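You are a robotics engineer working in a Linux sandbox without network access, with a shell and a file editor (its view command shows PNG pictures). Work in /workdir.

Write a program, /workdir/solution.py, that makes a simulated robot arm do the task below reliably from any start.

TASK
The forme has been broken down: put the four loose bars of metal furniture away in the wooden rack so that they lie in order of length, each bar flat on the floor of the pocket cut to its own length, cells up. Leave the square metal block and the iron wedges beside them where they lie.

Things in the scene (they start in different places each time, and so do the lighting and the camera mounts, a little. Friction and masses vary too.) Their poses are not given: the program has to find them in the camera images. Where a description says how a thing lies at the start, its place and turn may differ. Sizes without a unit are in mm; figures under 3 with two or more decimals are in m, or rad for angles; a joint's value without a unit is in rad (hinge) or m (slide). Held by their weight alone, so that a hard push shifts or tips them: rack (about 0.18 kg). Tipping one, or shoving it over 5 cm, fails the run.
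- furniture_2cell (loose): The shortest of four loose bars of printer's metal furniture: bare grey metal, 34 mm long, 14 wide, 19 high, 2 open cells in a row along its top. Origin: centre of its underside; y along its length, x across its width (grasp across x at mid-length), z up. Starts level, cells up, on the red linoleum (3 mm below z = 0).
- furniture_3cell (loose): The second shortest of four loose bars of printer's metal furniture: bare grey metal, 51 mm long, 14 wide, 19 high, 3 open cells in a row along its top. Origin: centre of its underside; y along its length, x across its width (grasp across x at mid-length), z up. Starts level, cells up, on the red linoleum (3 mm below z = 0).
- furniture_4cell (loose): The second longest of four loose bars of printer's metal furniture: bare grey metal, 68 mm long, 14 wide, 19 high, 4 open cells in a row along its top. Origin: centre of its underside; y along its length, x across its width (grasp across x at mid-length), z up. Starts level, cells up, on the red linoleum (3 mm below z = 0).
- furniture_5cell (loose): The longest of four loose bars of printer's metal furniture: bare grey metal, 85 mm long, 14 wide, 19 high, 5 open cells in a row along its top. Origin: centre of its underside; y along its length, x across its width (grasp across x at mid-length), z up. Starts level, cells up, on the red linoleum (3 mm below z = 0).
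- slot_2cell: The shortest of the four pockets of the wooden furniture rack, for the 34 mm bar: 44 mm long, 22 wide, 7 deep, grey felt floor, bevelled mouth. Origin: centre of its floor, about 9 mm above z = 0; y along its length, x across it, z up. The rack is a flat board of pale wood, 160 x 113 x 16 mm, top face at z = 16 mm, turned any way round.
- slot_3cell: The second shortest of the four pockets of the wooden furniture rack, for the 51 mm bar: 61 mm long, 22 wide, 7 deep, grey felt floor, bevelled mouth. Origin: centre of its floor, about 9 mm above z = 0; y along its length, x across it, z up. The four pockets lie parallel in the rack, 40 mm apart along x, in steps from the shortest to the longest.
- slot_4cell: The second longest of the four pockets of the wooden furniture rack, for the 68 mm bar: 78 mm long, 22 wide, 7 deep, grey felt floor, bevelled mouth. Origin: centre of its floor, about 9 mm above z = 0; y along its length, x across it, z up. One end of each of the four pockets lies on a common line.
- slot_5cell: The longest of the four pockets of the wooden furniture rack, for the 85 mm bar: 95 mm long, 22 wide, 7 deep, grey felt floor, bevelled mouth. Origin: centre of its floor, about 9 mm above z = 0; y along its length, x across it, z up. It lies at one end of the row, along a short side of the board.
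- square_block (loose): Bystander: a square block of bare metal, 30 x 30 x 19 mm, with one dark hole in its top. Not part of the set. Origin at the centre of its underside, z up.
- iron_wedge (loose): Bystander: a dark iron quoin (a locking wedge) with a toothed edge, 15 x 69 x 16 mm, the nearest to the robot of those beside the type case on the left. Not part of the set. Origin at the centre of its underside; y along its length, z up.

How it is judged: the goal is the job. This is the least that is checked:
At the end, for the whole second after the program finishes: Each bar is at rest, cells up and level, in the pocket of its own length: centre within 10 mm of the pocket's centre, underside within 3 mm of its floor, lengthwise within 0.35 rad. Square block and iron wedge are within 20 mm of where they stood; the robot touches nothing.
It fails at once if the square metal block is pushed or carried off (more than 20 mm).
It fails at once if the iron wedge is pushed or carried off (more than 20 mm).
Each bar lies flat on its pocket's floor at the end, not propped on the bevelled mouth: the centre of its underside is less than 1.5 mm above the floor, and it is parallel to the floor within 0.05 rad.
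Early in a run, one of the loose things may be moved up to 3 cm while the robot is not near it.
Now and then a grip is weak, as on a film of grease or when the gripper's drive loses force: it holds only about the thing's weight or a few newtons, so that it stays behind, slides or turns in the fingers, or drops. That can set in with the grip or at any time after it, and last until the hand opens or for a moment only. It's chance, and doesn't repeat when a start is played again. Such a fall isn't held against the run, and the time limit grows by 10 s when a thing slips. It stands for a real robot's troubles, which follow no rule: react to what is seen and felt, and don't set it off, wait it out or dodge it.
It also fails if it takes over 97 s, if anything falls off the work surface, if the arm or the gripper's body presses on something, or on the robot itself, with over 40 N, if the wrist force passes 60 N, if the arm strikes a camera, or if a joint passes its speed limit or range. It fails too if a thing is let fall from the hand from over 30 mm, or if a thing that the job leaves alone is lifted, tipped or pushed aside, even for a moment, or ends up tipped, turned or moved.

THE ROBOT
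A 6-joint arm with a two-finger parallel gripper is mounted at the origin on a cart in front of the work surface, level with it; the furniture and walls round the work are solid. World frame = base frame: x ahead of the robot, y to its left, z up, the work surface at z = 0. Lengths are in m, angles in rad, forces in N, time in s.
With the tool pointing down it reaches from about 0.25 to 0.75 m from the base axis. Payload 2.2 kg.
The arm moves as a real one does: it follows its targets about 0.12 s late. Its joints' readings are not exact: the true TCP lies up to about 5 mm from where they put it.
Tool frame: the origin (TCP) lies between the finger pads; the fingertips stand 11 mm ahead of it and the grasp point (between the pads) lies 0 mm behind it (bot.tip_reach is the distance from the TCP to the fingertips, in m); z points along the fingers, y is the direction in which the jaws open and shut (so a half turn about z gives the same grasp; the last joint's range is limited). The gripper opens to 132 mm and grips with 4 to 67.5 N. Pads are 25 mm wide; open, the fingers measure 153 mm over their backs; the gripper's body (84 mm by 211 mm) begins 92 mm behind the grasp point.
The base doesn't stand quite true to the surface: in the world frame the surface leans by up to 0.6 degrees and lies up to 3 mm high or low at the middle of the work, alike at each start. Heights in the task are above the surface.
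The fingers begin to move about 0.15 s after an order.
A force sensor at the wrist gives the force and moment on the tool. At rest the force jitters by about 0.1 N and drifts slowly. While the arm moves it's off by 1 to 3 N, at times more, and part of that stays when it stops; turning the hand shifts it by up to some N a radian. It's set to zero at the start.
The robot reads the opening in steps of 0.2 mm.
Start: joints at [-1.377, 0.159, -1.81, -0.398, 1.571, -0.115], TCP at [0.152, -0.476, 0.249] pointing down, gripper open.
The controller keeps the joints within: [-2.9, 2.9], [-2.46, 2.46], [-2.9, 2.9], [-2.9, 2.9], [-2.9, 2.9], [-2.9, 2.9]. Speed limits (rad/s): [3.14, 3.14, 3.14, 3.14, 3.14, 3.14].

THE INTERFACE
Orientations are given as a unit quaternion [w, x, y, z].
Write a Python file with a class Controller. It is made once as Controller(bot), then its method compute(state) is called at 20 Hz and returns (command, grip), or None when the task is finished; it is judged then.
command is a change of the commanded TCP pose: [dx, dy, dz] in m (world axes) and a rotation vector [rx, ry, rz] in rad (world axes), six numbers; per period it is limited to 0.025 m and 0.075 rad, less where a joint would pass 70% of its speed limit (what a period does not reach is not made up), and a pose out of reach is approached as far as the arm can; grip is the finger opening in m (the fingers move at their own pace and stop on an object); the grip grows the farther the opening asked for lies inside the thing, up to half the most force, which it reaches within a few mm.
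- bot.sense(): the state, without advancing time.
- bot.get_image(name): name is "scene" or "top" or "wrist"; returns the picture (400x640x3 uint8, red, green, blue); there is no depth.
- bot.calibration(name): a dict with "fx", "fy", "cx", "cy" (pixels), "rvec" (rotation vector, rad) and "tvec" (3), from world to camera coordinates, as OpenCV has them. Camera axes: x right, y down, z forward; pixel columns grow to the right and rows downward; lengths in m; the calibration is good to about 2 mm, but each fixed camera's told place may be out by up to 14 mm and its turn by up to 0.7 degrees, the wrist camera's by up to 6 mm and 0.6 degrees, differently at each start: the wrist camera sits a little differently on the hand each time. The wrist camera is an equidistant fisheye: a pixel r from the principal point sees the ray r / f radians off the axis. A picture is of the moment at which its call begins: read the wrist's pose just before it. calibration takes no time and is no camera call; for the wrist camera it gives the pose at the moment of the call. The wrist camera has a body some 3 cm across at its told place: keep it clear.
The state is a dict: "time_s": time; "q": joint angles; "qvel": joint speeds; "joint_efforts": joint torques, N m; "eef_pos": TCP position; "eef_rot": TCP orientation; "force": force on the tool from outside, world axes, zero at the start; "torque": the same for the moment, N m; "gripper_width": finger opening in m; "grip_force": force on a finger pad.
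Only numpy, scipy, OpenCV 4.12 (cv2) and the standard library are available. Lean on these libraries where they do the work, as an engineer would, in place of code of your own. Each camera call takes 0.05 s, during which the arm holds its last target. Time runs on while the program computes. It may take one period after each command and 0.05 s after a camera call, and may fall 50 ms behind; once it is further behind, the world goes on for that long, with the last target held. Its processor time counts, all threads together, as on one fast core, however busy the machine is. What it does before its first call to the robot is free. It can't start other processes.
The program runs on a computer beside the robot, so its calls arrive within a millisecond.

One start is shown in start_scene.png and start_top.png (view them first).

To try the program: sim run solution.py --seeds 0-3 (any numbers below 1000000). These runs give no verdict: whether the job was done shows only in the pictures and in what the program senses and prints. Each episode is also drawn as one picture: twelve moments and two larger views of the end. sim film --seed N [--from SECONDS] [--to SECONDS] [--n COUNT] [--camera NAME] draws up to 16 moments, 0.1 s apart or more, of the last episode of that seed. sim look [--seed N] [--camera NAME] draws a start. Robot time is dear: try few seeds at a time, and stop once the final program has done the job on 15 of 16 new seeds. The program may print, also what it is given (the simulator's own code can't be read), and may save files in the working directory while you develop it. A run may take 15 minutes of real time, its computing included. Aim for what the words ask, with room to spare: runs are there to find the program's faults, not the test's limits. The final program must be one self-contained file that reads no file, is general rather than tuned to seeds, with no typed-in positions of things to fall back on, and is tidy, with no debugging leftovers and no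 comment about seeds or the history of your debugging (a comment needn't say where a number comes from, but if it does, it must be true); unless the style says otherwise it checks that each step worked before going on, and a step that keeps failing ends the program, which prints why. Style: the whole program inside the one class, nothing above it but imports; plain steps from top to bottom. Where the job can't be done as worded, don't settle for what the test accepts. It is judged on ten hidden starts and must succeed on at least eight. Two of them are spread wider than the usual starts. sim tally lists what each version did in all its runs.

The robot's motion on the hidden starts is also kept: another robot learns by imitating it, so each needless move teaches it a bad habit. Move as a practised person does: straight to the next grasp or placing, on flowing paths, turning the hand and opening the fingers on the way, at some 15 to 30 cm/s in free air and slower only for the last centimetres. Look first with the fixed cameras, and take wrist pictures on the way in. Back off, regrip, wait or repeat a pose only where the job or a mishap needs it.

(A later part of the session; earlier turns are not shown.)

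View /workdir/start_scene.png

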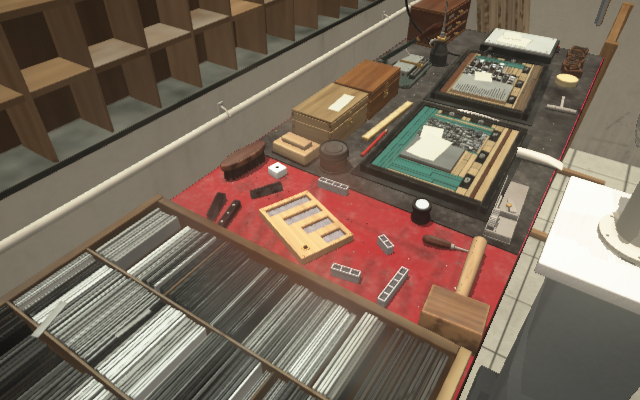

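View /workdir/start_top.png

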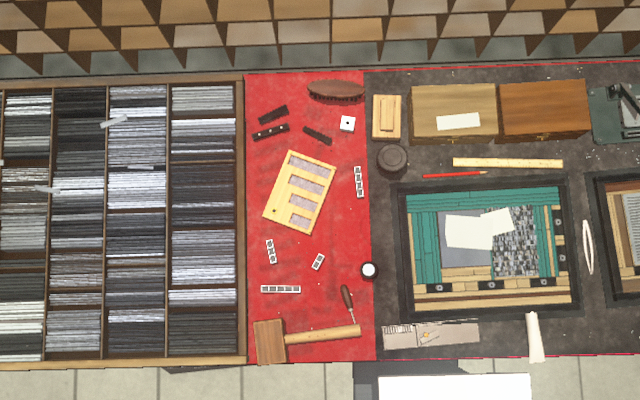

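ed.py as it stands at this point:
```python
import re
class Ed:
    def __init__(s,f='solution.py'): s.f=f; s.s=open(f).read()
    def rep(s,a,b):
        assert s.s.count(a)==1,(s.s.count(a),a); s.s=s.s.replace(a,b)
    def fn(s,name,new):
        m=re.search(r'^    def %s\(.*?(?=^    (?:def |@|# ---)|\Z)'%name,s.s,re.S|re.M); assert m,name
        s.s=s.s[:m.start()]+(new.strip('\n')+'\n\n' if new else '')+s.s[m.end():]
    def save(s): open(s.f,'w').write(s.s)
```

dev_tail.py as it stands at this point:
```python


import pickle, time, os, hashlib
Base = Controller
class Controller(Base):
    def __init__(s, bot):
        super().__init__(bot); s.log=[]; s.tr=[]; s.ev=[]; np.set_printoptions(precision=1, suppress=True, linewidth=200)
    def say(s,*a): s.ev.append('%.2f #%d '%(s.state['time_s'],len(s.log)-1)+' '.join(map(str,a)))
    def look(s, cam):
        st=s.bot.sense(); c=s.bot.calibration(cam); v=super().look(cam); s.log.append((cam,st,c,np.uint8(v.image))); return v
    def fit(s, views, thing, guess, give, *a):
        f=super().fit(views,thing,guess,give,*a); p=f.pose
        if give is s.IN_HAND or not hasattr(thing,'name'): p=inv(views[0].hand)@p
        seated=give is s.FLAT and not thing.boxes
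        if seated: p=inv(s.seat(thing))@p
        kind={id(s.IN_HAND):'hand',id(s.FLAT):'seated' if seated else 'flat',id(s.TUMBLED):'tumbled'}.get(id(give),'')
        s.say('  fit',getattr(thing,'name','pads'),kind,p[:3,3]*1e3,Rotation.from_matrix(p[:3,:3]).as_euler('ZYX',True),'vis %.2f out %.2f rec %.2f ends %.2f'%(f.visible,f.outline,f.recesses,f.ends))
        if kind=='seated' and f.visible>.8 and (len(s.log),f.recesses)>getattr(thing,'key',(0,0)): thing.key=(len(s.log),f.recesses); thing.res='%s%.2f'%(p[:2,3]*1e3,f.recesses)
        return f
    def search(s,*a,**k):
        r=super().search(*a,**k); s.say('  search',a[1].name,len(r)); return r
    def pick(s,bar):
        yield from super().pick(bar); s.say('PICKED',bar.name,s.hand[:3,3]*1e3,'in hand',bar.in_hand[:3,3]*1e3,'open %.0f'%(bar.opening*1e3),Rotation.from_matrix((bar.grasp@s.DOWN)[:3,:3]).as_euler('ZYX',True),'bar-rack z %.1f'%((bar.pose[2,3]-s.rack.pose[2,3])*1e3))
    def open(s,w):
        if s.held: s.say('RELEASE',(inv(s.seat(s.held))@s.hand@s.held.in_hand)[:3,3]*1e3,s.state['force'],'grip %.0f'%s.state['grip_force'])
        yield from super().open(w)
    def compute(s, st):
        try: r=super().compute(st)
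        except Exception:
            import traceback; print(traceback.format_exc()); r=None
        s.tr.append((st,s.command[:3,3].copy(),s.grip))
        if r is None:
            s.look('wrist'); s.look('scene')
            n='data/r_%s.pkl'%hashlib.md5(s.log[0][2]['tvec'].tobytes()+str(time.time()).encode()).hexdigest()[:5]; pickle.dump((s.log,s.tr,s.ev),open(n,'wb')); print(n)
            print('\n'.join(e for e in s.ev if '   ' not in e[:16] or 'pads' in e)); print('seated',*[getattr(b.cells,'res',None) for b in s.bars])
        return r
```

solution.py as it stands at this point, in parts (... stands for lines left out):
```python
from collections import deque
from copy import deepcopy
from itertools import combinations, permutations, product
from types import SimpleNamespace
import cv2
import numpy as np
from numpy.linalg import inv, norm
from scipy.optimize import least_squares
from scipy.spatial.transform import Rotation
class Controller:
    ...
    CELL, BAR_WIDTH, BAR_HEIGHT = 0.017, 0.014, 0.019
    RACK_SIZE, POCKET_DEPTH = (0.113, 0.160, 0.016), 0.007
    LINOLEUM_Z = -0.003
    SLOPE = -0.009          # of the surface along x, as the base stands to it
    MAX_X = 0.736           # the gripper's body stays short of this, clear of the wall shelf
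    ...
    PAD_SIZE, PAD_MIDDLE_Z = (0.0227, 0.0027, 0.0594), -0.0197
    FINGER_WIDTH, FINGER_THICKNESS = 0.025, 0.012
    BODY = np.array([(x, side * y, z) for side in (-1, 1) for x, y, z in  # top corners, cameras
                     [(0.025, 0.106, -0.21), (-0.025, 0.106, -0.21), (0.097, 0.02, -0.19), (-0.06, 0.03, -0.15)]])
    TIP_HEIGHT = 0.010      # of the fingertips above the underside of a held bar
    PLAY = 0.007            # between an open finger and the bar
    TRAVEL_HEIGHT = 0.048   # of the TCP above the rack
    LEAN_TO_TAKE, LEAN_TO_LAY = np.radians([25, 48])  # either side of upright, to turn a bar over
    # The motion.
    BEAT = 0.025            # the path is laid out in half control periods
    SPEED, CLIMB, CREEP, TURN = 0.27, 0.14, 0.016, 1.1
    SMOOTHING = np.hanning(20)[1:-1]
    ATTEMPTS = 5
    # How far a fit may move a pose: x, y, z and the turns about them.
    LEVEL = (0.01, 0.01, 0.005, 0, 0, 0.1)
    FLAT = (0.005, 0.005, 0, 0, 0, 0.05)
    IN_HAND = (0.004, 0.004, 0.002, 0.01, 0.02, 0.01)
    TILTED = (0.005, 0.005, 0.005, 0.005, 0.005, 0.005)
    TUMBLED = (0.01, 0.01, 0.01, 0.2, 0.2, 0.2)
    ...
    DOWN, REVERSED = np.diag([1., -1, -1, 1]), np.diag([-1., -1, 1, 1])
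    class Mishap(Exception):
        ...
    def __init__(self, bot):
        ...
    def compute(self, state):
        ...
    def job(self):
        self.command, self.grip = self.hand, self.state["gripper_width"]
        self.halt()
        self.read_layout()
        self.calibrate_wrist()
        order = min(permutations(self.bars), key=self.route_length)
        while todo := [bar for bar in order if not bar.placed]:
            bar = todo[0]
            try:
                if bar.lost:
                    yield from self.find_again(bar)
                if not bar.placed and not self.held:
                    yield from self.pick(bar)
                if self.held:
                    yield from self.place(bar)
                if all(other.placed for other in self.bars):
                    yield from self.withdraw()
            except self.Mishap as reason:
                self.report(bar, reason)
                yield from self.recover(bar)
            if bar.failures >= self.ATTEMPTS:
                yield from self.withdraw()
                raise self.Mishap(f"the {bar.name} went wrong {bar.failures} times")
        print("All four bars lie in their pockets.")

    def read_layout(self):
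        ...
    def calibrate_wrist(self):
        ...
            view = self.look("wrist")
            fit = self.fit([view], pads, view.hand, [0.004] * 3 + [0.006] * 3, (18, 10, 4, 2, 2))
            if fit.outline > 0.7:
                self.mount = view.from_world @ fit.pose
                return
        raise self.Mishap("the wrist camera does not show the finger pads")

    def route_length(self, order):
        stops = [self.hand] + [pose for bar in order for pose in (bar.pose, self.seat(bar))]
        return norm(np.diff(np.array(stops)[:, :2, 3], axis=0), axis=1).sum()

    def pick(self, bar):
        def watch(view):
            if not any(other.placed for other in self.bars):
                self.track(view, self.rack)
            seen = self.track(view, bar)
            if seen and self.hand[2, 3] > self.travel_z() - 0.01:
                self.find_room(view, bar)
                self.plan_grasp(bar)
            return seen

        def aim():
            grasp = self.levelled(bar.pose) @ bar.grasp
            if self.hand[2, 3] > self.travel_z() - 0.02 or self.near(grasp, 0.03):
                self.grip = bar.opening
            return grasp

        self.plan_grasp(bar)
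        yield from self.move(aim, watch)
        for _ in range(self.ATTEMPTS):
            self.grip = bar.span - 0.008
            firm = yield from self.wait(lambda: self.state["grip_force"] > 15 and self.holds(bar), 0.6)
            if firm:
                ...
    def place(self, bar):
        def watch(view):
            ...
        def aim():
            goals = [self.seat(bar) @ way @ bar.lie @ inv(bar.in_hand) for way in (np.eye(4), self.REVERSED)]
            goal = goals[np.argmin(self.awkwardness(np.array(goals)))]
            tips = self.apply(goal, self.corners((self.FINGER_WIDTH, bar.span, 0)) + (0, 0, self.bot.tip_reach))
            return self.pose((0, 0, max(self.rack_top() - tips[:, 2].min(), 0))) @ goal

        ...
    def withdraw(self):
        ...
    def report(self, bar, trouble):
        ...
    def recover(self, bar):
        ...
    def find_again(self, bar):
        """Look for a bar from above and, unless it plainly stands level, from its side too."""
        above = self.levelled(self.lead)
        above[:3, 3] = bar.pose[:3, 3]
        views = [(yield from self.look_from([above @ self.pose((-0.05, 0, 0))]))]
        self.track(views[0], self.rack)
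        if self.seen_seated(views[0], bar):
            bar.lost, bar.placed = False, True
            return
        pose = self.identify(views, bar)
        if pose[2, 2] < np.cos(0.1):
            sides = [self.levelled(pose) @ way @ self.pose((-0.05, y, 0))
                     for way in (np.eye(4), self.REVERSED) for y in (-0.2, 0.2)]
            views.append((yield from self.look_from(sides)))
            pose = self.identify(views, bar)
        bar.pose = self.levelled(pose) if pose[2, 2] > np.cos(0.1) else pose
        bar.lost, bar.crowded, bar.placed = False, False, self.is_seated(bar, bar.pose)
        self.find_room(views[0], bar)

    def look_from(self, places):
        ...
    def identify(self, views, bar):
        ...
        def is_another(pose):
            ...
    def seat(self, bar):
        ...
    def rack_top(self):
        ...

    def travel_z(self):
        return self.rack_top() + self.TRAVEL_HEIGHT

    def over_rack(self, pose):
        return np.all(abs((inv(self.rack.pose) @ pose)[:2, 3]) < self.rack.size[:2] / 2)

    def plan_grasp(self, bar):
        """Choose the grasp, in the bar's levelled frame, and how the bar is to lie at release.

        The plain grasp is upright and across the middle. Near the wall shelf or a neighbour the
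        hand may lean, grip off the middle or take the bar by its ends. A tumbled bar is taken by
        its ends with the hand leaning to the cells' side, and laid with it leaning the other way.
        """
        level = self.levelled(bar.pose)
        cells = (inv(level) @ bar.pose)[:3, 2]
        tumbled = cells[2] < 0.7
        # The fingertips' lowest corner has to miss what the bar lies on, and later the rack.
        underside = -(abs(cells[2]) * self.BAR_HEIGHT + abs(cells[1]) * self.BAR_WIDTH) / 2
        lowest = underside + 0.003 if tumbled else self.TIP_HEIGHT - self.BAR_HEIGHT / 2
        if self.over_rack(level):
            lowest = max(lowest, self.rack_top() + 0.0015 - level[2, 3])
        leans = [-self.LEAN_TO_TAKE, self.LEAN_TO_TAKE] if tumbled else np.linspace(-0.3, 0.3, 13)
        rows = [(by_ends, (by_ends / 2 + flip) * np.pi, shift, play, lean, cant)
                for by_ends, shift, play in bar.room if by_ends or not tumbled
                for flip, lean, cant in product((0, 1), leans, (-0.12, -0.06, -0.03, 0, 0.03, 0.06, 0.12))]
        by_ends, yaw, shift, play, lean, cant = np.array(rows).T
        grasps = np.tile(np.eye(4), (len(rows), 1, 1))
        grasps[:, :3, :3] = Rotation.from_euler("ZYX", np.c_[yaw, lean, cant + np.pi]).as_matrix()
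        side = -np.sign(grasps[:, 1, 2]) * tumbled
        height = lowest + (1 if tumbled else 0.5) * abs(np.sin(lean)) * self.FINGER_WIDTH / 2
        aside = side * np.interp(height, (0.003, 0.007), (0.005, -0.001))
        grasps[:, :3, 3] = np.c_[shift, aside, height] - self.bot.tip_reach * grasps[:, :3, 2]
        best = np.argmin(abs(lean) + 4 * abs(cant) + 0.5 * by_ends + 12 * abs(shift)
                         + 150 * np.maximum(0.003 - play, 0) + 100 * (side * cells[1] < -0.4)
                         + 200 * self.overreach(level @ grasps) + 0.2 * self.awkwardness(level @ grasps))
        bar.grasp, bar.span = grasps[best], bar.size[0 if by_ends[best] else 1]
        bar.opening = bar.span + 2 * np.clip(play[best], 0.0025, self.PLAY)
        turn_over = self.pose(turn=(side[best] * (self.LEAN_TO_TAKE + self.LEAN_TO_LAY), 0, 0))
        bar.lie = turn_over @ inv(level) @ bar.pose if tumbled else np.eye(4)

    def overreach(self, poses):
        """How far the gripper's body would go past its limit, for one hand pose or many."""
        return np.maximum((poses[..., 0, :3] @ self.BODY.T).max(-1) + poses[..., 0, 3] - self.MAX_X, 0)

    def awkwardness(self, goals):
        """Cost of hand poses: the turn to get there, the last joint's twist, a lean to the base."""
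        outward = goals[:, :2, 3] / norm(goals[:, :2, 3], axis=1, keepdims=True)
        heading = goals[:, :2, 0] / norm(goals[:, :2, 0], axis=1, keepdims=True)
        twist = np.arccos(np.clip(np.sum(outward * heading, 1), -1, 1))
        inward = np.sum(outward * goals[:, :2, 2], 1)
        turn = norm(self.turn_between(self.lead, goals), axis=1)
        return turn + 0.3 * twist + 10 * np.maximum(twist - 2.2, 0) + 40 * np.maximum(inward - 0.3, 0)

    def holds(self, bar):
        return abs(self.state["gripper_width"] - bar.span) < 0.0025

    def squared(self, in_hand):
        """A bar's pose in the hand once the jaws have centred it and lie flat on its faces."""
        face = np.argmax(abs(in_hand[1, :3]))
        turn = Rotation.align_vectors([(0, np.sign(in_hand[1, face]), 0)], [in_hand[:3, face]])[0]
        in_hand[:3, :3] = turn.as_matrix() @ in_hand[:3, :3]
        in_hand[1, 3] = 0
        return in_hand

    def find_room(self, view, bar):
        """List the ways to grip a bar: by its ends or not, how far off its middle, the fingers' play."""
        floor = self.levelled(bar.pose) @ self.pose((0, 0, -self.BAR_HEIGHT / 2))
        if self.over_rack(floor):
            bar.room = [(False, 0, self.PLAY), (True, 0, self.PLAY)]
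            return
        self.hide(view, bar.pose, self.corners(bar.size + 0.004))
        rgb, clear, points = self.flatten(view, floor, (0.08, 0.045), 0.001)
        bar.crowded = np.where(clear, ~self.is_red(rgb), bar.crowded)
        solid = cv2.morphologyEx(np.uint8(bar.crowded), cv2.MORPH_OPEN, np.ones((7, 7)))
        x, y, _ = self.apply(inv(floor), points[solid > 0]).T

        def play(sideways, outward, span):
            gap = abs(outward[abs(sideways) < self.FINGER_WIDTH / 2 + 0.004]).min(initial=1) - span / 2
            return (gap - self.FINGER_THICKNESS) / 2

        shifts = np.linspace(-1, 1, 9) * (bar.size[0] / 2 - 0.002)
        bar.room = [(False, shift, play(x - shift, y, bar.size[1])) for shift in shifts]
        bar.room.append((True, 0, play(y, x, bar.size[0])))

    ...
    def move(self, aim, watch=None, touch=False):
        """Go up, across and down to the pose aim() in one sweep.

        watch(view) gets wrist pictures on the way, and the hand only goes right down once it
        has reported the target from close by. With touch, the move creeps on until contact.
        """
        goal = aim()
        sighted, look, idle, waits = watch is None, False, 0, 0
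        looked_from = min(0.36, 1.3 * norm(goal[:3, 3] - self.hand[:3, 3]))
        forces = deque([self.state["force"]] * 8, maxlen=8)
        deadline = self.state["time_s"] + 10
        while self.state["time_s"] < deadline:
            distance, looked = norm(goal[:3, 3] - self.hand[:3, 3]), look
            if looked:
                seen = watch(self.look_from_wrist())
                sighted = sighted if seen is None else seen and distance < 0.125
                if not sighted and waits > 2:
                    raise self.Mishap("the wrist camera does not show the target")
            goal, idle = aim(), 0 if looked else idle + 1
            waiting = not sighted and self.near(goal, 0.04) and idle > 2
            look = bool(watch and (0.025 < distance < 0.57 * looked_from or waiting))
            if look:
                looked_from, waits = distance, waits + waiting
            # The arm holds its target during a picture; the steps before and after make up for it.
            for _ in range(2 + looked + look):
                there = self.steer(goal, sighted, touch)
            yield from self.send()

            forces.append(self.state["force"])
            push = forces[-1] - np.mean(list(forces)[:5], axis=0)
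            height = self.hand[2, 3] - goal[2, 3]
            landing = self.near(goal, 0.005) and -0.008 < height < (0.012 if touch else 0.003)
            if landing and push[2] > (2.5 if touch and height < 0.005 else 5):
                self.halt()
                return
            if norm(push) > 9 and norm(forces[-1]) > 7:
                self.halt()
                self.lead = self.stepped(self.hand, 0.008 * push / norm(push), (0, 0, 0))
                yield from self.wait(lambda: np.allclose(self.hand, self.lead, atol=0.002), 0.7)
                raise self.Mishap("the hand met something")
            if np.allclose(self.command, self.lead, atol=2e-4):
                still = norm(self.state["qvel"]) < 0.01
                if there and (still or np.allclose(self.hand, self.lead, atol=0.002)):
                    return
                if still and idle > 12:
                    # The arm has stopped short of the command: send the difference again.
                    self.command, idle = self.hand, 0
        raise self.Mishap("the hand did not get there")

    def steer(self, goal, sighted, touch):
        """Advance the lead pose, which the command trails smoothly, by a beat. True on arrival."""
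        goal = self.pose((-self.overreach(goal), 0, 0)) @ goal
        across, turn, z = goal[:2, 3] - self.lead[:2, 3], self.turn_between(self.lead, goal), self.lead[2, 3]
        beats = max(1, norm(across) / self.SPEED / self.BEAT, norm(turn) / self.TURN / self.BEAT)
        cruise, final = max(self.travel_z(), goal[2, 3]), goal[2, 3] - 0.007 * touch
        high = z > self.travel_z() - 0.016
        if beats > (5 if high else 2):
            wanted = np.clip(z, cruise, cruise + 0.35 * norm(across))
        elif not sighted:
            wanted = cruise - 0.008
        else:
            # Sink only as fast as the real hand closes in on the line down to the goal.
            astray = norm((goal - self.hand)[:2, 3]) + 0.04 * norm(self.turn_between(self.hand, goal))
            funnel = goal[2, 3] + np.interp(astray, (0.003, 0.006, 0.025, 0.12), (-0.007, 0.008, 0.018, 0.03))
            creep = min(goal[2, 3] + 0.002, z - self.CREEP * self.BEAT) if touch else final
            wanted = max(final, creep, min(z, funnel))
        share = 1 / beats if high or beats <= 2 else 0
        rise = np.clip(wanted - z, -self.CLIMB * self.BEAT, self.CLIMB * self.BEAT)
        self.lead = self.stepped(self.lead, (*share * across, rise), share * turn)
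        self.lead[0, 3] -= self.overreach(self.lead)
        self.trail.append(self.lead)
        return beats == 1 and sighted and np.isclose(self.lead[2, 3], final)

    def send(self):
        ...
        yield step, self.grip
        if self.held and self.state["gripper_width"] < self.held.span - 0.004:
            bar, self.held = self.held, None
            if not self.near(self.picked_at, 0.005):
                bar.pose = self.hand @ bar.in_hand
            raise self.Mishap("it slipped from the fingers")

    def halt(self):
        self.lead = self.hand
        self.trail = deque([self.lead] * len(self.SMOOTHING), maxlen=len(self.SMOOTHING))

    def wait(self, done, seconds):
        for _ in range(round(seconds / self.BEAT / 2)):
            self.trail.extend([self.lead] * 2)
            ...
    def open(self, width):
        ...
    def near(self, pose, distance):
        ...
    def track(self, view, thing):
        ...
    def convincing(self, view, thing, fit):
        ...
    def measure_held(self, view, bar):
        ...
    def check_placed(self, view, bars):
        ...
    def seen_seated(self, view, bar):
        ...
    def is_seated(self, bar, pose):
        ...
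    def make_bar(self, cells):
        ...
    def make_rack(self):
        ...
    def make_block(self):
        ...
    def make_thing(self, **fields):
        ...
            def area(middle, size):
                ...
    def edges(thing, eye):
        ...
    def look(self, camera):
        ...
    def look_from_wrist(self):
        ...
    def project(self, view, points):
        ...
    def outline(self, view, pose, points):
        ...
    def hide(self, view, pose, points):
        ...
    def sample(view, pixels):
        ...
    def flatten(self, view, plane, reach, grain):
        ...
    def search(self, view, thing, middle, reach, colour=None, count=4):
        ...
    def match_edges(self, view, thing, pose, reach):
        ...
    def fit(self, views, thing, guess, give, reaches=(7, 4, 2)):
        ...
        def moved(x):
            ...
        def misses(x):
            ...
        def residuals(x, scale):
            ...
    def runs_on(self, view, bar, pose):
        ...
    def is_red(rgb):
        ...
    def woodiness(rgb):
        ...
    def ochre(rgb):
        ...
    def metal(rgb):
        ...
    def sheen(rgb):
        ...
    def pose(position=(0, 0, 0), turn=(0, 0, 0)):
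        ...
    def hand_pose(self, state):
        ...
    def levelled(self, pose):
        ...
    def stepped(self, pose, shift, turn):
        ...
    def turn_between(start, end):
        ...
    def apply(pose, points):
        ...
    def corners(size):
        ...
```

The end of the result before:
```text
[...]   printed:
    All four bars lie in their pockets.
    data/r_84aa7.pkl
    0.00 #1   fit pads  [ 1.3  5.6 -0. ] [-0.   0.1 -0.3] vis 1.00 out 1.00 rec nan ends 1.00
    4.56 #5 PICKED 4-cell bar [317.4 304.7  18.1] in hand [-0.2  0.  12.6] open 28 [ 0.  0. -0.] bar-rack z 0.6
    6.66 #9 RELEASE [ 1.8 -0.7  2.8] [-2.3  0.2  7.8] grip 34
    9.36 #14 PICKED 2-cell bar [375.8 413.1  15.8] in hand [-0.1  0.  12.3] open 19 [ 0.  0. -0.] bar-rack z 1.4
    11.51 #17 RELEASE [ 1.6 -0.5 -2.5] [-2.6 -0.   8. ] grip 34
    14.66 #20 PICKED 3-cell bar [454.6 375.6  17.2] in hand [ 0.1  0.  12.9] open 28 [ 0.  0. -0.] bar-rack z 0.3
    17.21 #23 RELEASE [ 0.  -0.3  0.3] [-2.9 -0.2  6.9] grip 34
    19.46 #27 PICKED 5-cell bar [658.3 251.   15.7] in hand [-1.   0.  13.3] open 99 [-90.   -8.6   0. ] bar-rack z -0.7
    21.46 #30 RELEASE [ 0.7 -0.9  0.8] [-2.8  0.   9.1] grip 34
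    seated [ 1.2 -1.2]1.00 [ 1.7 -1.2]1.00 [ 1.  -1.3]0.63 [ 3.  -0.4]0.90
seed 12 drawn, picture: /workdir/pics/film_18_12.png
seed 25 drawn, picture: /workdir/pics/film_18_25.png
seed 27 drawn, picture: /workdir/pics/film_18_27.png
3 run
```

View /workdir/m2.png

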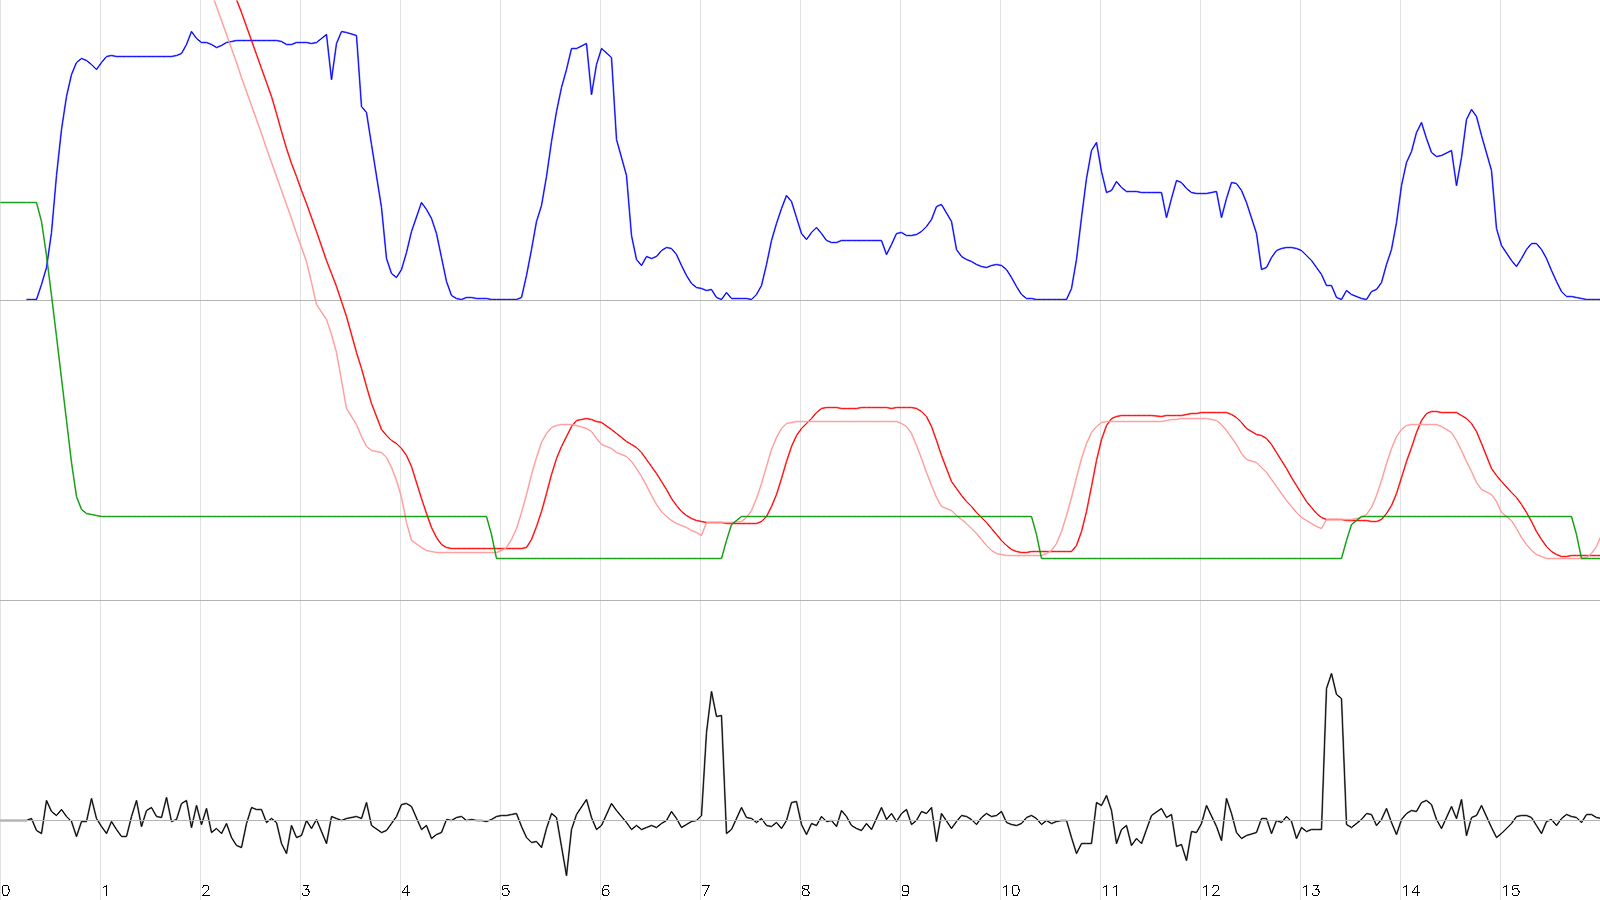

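```bash
cd /workdir; python3 - <<'E'
from ed import Ed
e=Ed()
e.fn("route_length",'''
    def route_time(self, order):
        stops = np.array([self.hand] + [pose for bar in order for pose in (bar.pose, self.seat(bar))])
        ways = norm(np.diff(stops[:, :2, 3], axis=0), axis=1)
        turns = np.arccos(np.minimum(abs(np.sum(stops[1:, :2, 0] * stops[:-1, :2, 0], 1)), 1))
        return np.maximum(ways / self.SPEED, turns / self.TURN).sum()
''')
e.rep("self.route_length","self.route_time")
e.rep("0.016, 1.1","0.016, 1.25")
e.rep("turn + 0.3 * twist","turn + 0.15 * twist")
e.rep("            return self.pose((0, 0, max(self.rack_top() - tips[:, 2].min(), 0))) @ goal","            inward = -self.DRIFT * goal[:2, 3] / norm(goal[:2, 3])\n            return self.pose((*inward, max(self.rack_top() - tips[:, 2].min(), 0))) @ goal")
e.rep("    SMOOTHING =","    DRIFT = 0.0013          # the hand runs this far outward while it sinks and lands\n    SMOOTHING =")
e.rep('''                self.halt()
                return
''','''                self.halt(self.pose((0, 0, self.hand[2, 3] - self.command[2, 3])) @ self.command)
                return
''')
e.rep("                self.halt()\n                self.lead","                self.halt(self.hand)\n                self.lead")
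e.rep("        self.halt()\n        self.read","        self.halt(self.hand)\n        self.read")
e.rep("    def halt(self):\n        self.lead = self.hand","    def halt(self, pose):\n        self.lead = pose")
e.save()
E
cat > stage_tail.py <<'E'

Dev = Controller
class Controller(Dev):
    def place(s, bar):
        if getattr(bar,'staged',0) or not STAGES:
            yield from super().place(bar); return
        bar.staged=1; x,y,z,yaw,frame=STAGES.pop(0)
        def aim():
            base=s.seat(bar) if frame=='seat' else s.rack.pose@s.pose((0,0,.0105))
            goals=np.array([base@s.pose((x/1e3,y/1e3,z/1e3),(0,0,np.radians(yaw)))@w@inv(bar.in_hand) for w in (np.eye(4),s.REVERSED)])
            return goals[np.argmin(s.awkwardness(goals))]
        yield from s.move(aim,lambda v: s.track(v,s.rack) or True)
        s.held=None; s.grip=bar.span+.03
        yield from s.wait(lambda:False,.7)
        bar.pose=s.hand@bar.in_hand; s.say('STAGED',bar.name,x,y,z,yaw,frame)
        raise s.Mishap('staged')
    def identify(s,views,bar):
        p=super().identify(views,bar); q=inv(s.seat(bar))@p
        s.say('IDENT',len(views),bar.name,q[:3,3]*1e3,Rotation.from_matrix(q[:3,:3]).as_euler('ZYX',True)); return p
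E
(cat solution.py dev_tail.py stage_tail.py; echo "STAGES=[(0,82,12,0,'rack'),(0,10,18,0,'seat'),(18,0,18,0,'seat'),(0,5,26,35,'seat')]") > dev.py; sim run dev.py --seeds 3 | tee o.txt
```

```text
seed 3: stopped at 14.40 s: the force at the wrist passed 60 N (14.4 s, 1.49 s of it while the program computed)
  peaks (forces smoothed over 0.04 s; joint_speed as a share of its limit): {'wrist_N': 62.85, 'joint_speed': 0.46}
  printed:
    8.2 s, 2-cell bar: staged.
seed 3 drawn, picture: /workdir/pics/film_19_3.png
1 run
```

```bash
cd /workdir; sim film --seed 3 --from 7.3 --to 14.4 --n 16 --camera wrist
```

View /workdir/pics/film_19_3.png

```text
picture: /workdir/pics/part_2_3.png
```

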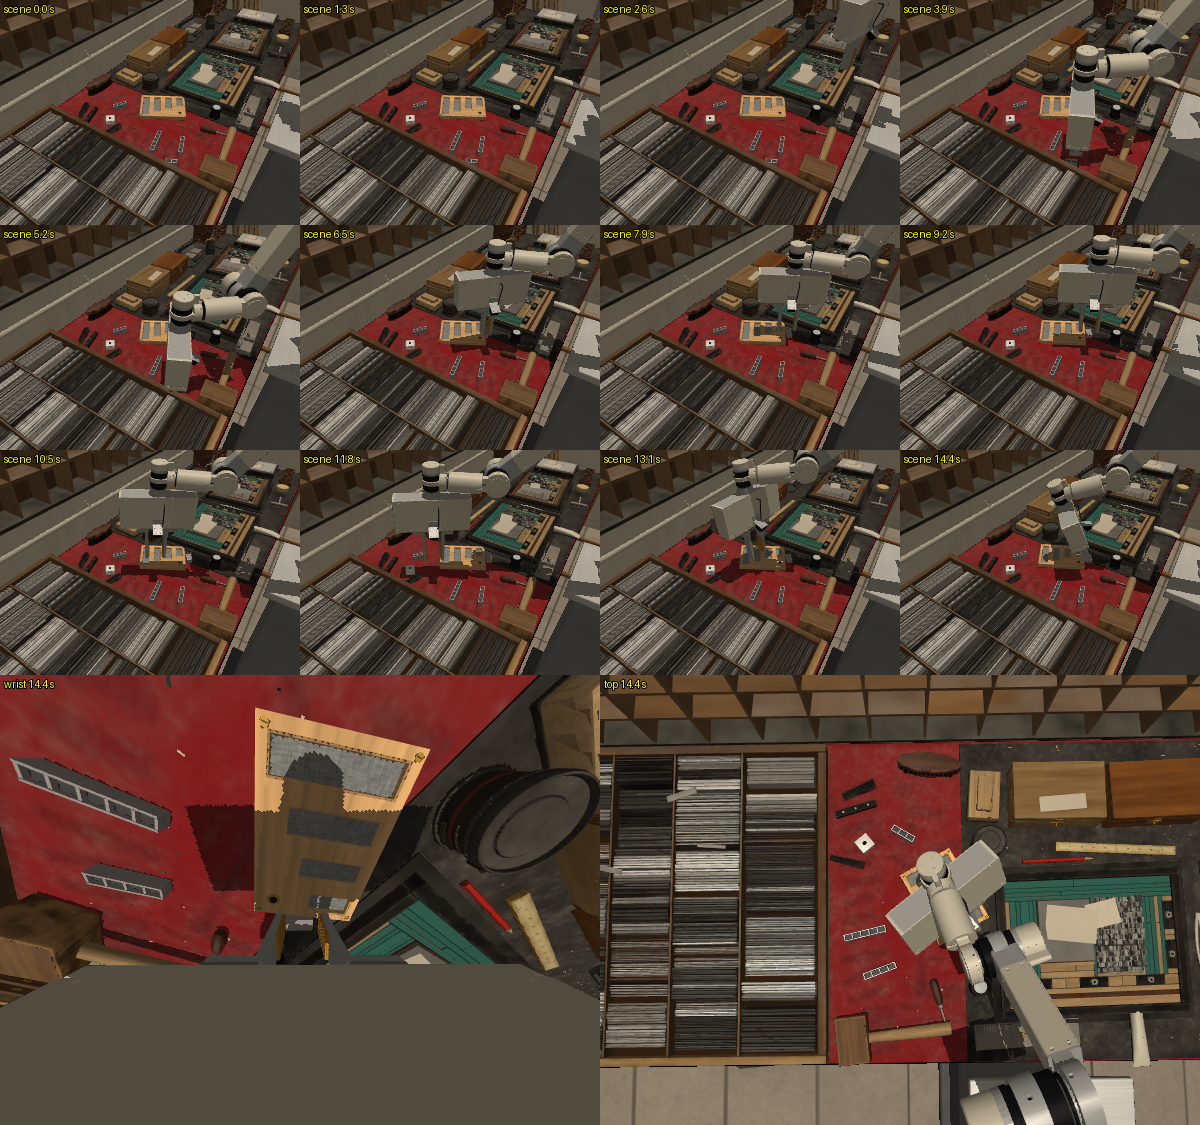

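View /workdir/pics/part_2_3.png

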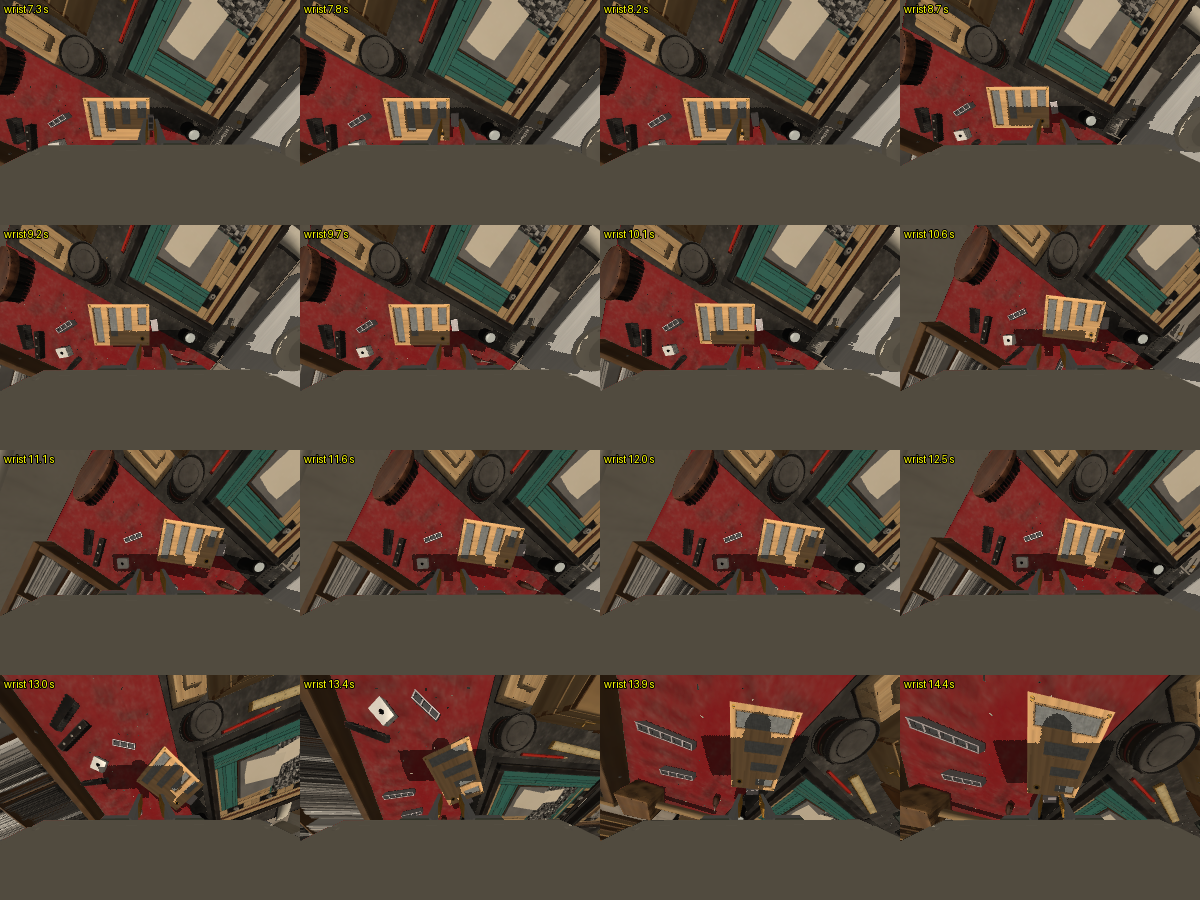

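```bash
cd /workdir; python3 - <<'E'
from ed import Ed
e=Ed()
e.fn("plan_grasp",'''
    def plan_grasp(self, bar):
        """Choose the grasp, in the bar's levelled frame, and how the bar is to lie at release.

        The plain grasp is upright and across the middle. Near the wall shelf or a neighbour the
        hand may lean, grip off the middle or take the bar by its ends. A tumbled bar is taken by
        its ends with the hand leaning to the cells' side, and laid with it leaning the other way;
        if there is no room to lean, it is first laid in its pocket as it is.
        """
        level = self.levelled(bar.pose)
        cells = (inv(level) @ bar.pose)[:3, 2]
        tumbled = cells[2] < 0.7
        leans = np.array([-1, 0, 1]) * self.LEAN_TO_TAKE if tumbled else np.linspace(-0.3, 0.3, 13)
        by_ends, x, y, play, flip, lean, cant = np.array([
            (*way, *attitude) for way in bar.room if way[0] or not tumbled
            for attitude in product((0, np.pi), leans, (-0.1, -0.04, 0, 0.04, 0.1))]).T
        grasps = np.tile(np.eye(4), (len(x), 1, 1))
        grasps[:, :3, :3] = Rotation.from_euler("ZYX", np.c_[by_ends * np.pi / 2 + flip, lean, cant + np.pi]).as_matrix()
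        dip = abs(np.sin(lean)) * self.FINGER_WIDTH / 2
        if tumbled:
            z = 0.003 + dip - (abs(cells[2]) * self.BAR_HEIGHT + abs(cells[1]) * self.BAR_WIDTH) / 2
        else:
            z = self.TIP_HEIGHT + dip / 2 - self.BAR_HEIGHT / 2 + x * bar.pose[2, 0]
        grasps[:, :3, 3] = np.c_[x, y, z] - self.bot.tip_reach * grasps[:, :3, 2]
        spans = np.where(by_ends, *bar.size[:2])
        openings = spans + 2 * np.clip(play, 0.0025, self.PLAY)
        lift = self.lift_to_clear(level @ grasps, openings)
        grasps[:, 2, 3] += lift

        side = -np.sign(grasps[:, 1, 2]) * (lean != 0)
        if tumbled:
            best_y = side * np.interp(z + lift, (0.003, 0.007), (0.005, 0))
            costs = (lean == 0) + 40 * abs(y - best_y) + 100 * (side * cells[1] < -0.4)
        else:
            costs = abs(lean) + 0.5 * by_ends + 12 * abs(x) + 30 * abs(y)
        best = np.argmin(costs + 4 * abs(cant) + 150 * np.maximum(0.003 - play, 0) + 150 * lift
                         + 200 * self.overreach(level @ grasps) + 0.2 * self.awkwardness(level @ grasps))
        bar.grasp, bar.span, bar.opening = grasps[best], spans[best], openings[best]
        turn_over = self.pose(turn=(side[best] * (self.LEAN_TO_TAKE + self.LEAN_TO_LAY), 0, 0))
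        bar.lie = turn_over @ self.pose(turn=(np.arctan2(-cells[1], cells[2]), 0, 0)) if tumbled else np.eye(4)

    def lift_to_clear(self, hands, openings):
        """How far hand poses must be raised to keep the fingers off the rack and the bars in it."""
        edges = np.array([(x * self.FINGER_WIDTH / 2, y, self.bot.tip_reach - z, 1)
                          for x, y, z in product((-1, 0, 1), (-1, 1), (0, 0.012))])
        fingers = np.tile(edges, (len(hands), 1, 1))
        fingers[..., 1] *= openings[:, None] / 2 + self.FINGER_THICKNESS
        lift = np.zeros(len(hands))
        for pose, size in [(self.rack.pose, self.rack.size)] + [(self.seat(bar), bar.size + (0.004, 0.008, 0))
                                                                for bar in self.bars if bar.placed]:
            x, y, z, _ = np.moveaxis(inv(pose) @ hands @ fingers.swapaxes(1, 2), 1, 0)
            above = (abs(x) < size[0] / 2 + 0.001) & (abs(y) < size[1] / 2 + 0.001)
            lift = np.maximum(lift, np.max(above * (size[2] / 2 + 0.001 - z), 1))
        return lift
''')
e.rep('''        """List the ways to grip a bar: by its ends or not, how far off its middle, the fingers' play."""''','''        """List the ways to grip a bar: by its ends or not, x and y off its middle, the fingers' play."""''')
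e.rep('''        if self.over_rack(floor):
            bar.room = [(False, 0, self.PLAY), (True, 0, self.PLAY)]
            return
''','')
e.rep('''        bar.crowded = np.where(clear, ~self.is_red(rgb), bar.crowded)
''','''        bar.crowded = np.where(clear, ~self.is_red(rgb), bar.crowded)
        if self.over_rack(floor) or bar.crowded[clear].sum() > 0.85 * clear.sum():
            bar.crowded[:] = False  # off the linoleum, colour says nothing about obstacles
''')
e.rep('''[(False, shift, play(x - shift, y, bar.size[1])) for shift in shifts]
        bar.room.append((True, 0, play(y, x, bar.size[0])))''','''[(False, shift, 0, play(x - shift, y, bar.size[1])) for shift in shifts]
        bar.room += [(True, 0, shift, play(y - shift, x, bar.size[0])) for shift in np.linspace(-0.009, 0.009, 5)]''')
e.rep('''                     for way in (np.eye(4), self.REVERSED) for y in (-0.2, 0.2)]
''','''                     for way in (np.eye(4), self.REVERSED) for y in (-0.2, 0.2)]
            open_sides = [side for side in sides if not self.over_rack(0.88 * pose + 0.12 * side)]
''')
e.rep("self.look_from(sides)","self.look_from(open_sides or sides)")
e.rep('''            creep = min(goal[2, 3] + 0.002, z - self.CREEP * self.BEAT) if touch else final
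            wanted = max(final, creep, min(z, funnel))
''','''            easing = min(goal[2, 3] + 0.018, z - self.EASE * self.BEAT)
            creep = min(goal[2, 3] + 0.002, z - self.CREEP * self.BEAT) if touch else final
            wanted = max(final, creep, easing, min(z, funnel))
''')
e.rep("SPEED, CLIMB, CREEP, TURN = 0.27, 0.14, 0.016","SPEED, CLIMB, EASE, CREEP, TURN = 0.27, 0.14, 0.055, 0.016")
e.save()
e=Ed('dev_tail.py')
e.rep("        s.tr.append((st,s.command[:3,3].copy(),s.grip))\n","""        s.tr.append((st,s.command[:3,3].copy(),s.grip))
        if not hasattr(s,'fh'): s.fh=open('data/live_%s.pkl'%hashlib.md5(s.log[0][2]['tvec'].tobytes()).hexdigest()[:5],'wb'); s.n=(0,0,0)
        pickle.dump([a[k:] for a,k in zip((s.log,s.tr,s.ev),s.n)],s.fh); s.fh.flush(); s.n=(len(s.log),len(s.tr),len(s.ev))
""")
e.save()
E
cat > live.py <<'E'
import pickle,glob,os,sys
f=open(sorted(glob.glob('data/live_*'),key=os.path.getmtime)[-int((sys.argv[1:]+[1])[0])],'rb'); A=[[],[],[]]
try:
    while 1:
        for a,b in zip(A,pickle.load(f)): a+=b
except EOFError: pass
pickle.dump(A,open('data/r_live.pkl','wb')); print('\n'.join(e for e in A[2] if '   ' not in e[:16]))
E
(cat solution.py dev_tail.py stage_tail.py; echo "STAGES=[(0,82,12,0,'rack'),(0,10,18,0,'seat'),(18,0,18,0,'seat'),(0,5,26,35,'seat')]") > dev.py; sim run dev.py --seeds 3 | tee o.txt; grep -q stopped o.txt && python3 live.py
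```

```text
seed 3: ran (19.3 s, 1.35 s of it while the program computed)
  peaks (forces smoothed over 0.04 s; joint_speed as a share of its limit): {'wrist_N': 13.31, 'joint_speed': 0.7}
  printed:
    8.2 s, 2-cell bar: staged.
    Traceback (most recent call last):
      File "/workdir/dev.py", line 841, in compute
        try: r=super().compute(st)
               ~~~~~~~~~~~~~~~^^^^
      File "/workdir/dev.py", line 66, in compute
        return next(self.steps, None)
      File "/workdir/dev.py", line 87, in job
        yield from self.place(bar)
      File "/workdir/dev.py", line 857, in place
        yield from super().place(bar); return
        ^^^^^^^^^^^^^^^^^^^^^^^^^^^^^
      File "/workdir/dev.py", line 188, in place
        self.check_placed(self.look_from_wrist(), [bar])
        ~~~~~~~~~~~~~~~~~^^^^^^^^^^^^^^^^^^^^^^^^^^^^^^^
      File "/workdir/dev.py", line 538, in check_placed
        if bar.placed and self.seen_seated(view, bar) is False:
                          ~~~~~~~~~~~~~~~~^^^^^^^^^^^
      File "/workdir/dev.py", line 544, in seen_seated
        fits = [self.fit([view], bar.cells, self.seat(bar) @ self.pose((x, y, 0)), self.FLAT, (4, 2))
                ~~~~~~~~^^^^^^^^^^^^^^^^^^^^^^^^^^^^^^^^^^^^^^^^^^^^^^^^^^^^^^^^^^^^^^^^^^^^^^^^^^^^^
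      File "/workdir/dev.py", line 825, in fit
        f=super().fit(views,thing,guess,give,*a); p=f.pose
      File "/workdir/dev.py", line 738, in fit
        matches = [self.match_edges(view, thing, moved(solution), reach) for view in views]
                   ~~~~~~~~~~~~~~~~^^^^^^^^^^^^^^^^^^^^^^^^^^^^^^^^^^^^^
      File "/workdir/dev.py", line 700, in match_edges
        points, along, out, inner = self.edges(thing, inv(view.from_world @ pose)[:3, 3])
        ^^^^^^^^^^^^^^^^^^^^^^^^^
    ValueError: not enough values to unpack (expected 4, got 0)
    
    data/r_8da11.pkl
    0.00 #1   fit pads  [ 0.8  1.7 -4.6] [-0.  -0.1  0.2] vis 1.00 out 1.00 rec nan ends 1.00
    4.87 #5 PICKED 2-cell bar [355.3 402.4  17.4] in hand [ 3.7  0.  12.5] open 20 [ 0.  0. -0.] bar-rack z 0.6
    8.22 #9 STAGED 2-cell bar 0 82 12 0 rack
    9.17 #10 IDENT 1 2-cell bar [ 25.5  34.9 -17.1] [ 2.8  1.4 86.3]
    11.07 #11 IDENT 2 2-cell bar [ 25.2  34.6 -10.4] [  3.7  -3.9 -90.5]
    14.30 #14 PICKED 2-cell bar [413.  149.8  15.2] in hand [ 3.4  0.  15. ] open 39 [-90. -25.   0.] bar-rack z -1.5
    17.55 #15 RELEASE [0.3 0.4 0.7] [-0.  -0.4  5.2] grip 35
    seated None None None [-2.  -1.5]0.00
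seed 3 drawn, picture: /workdir/pics/film_20_3.png
1 run
```

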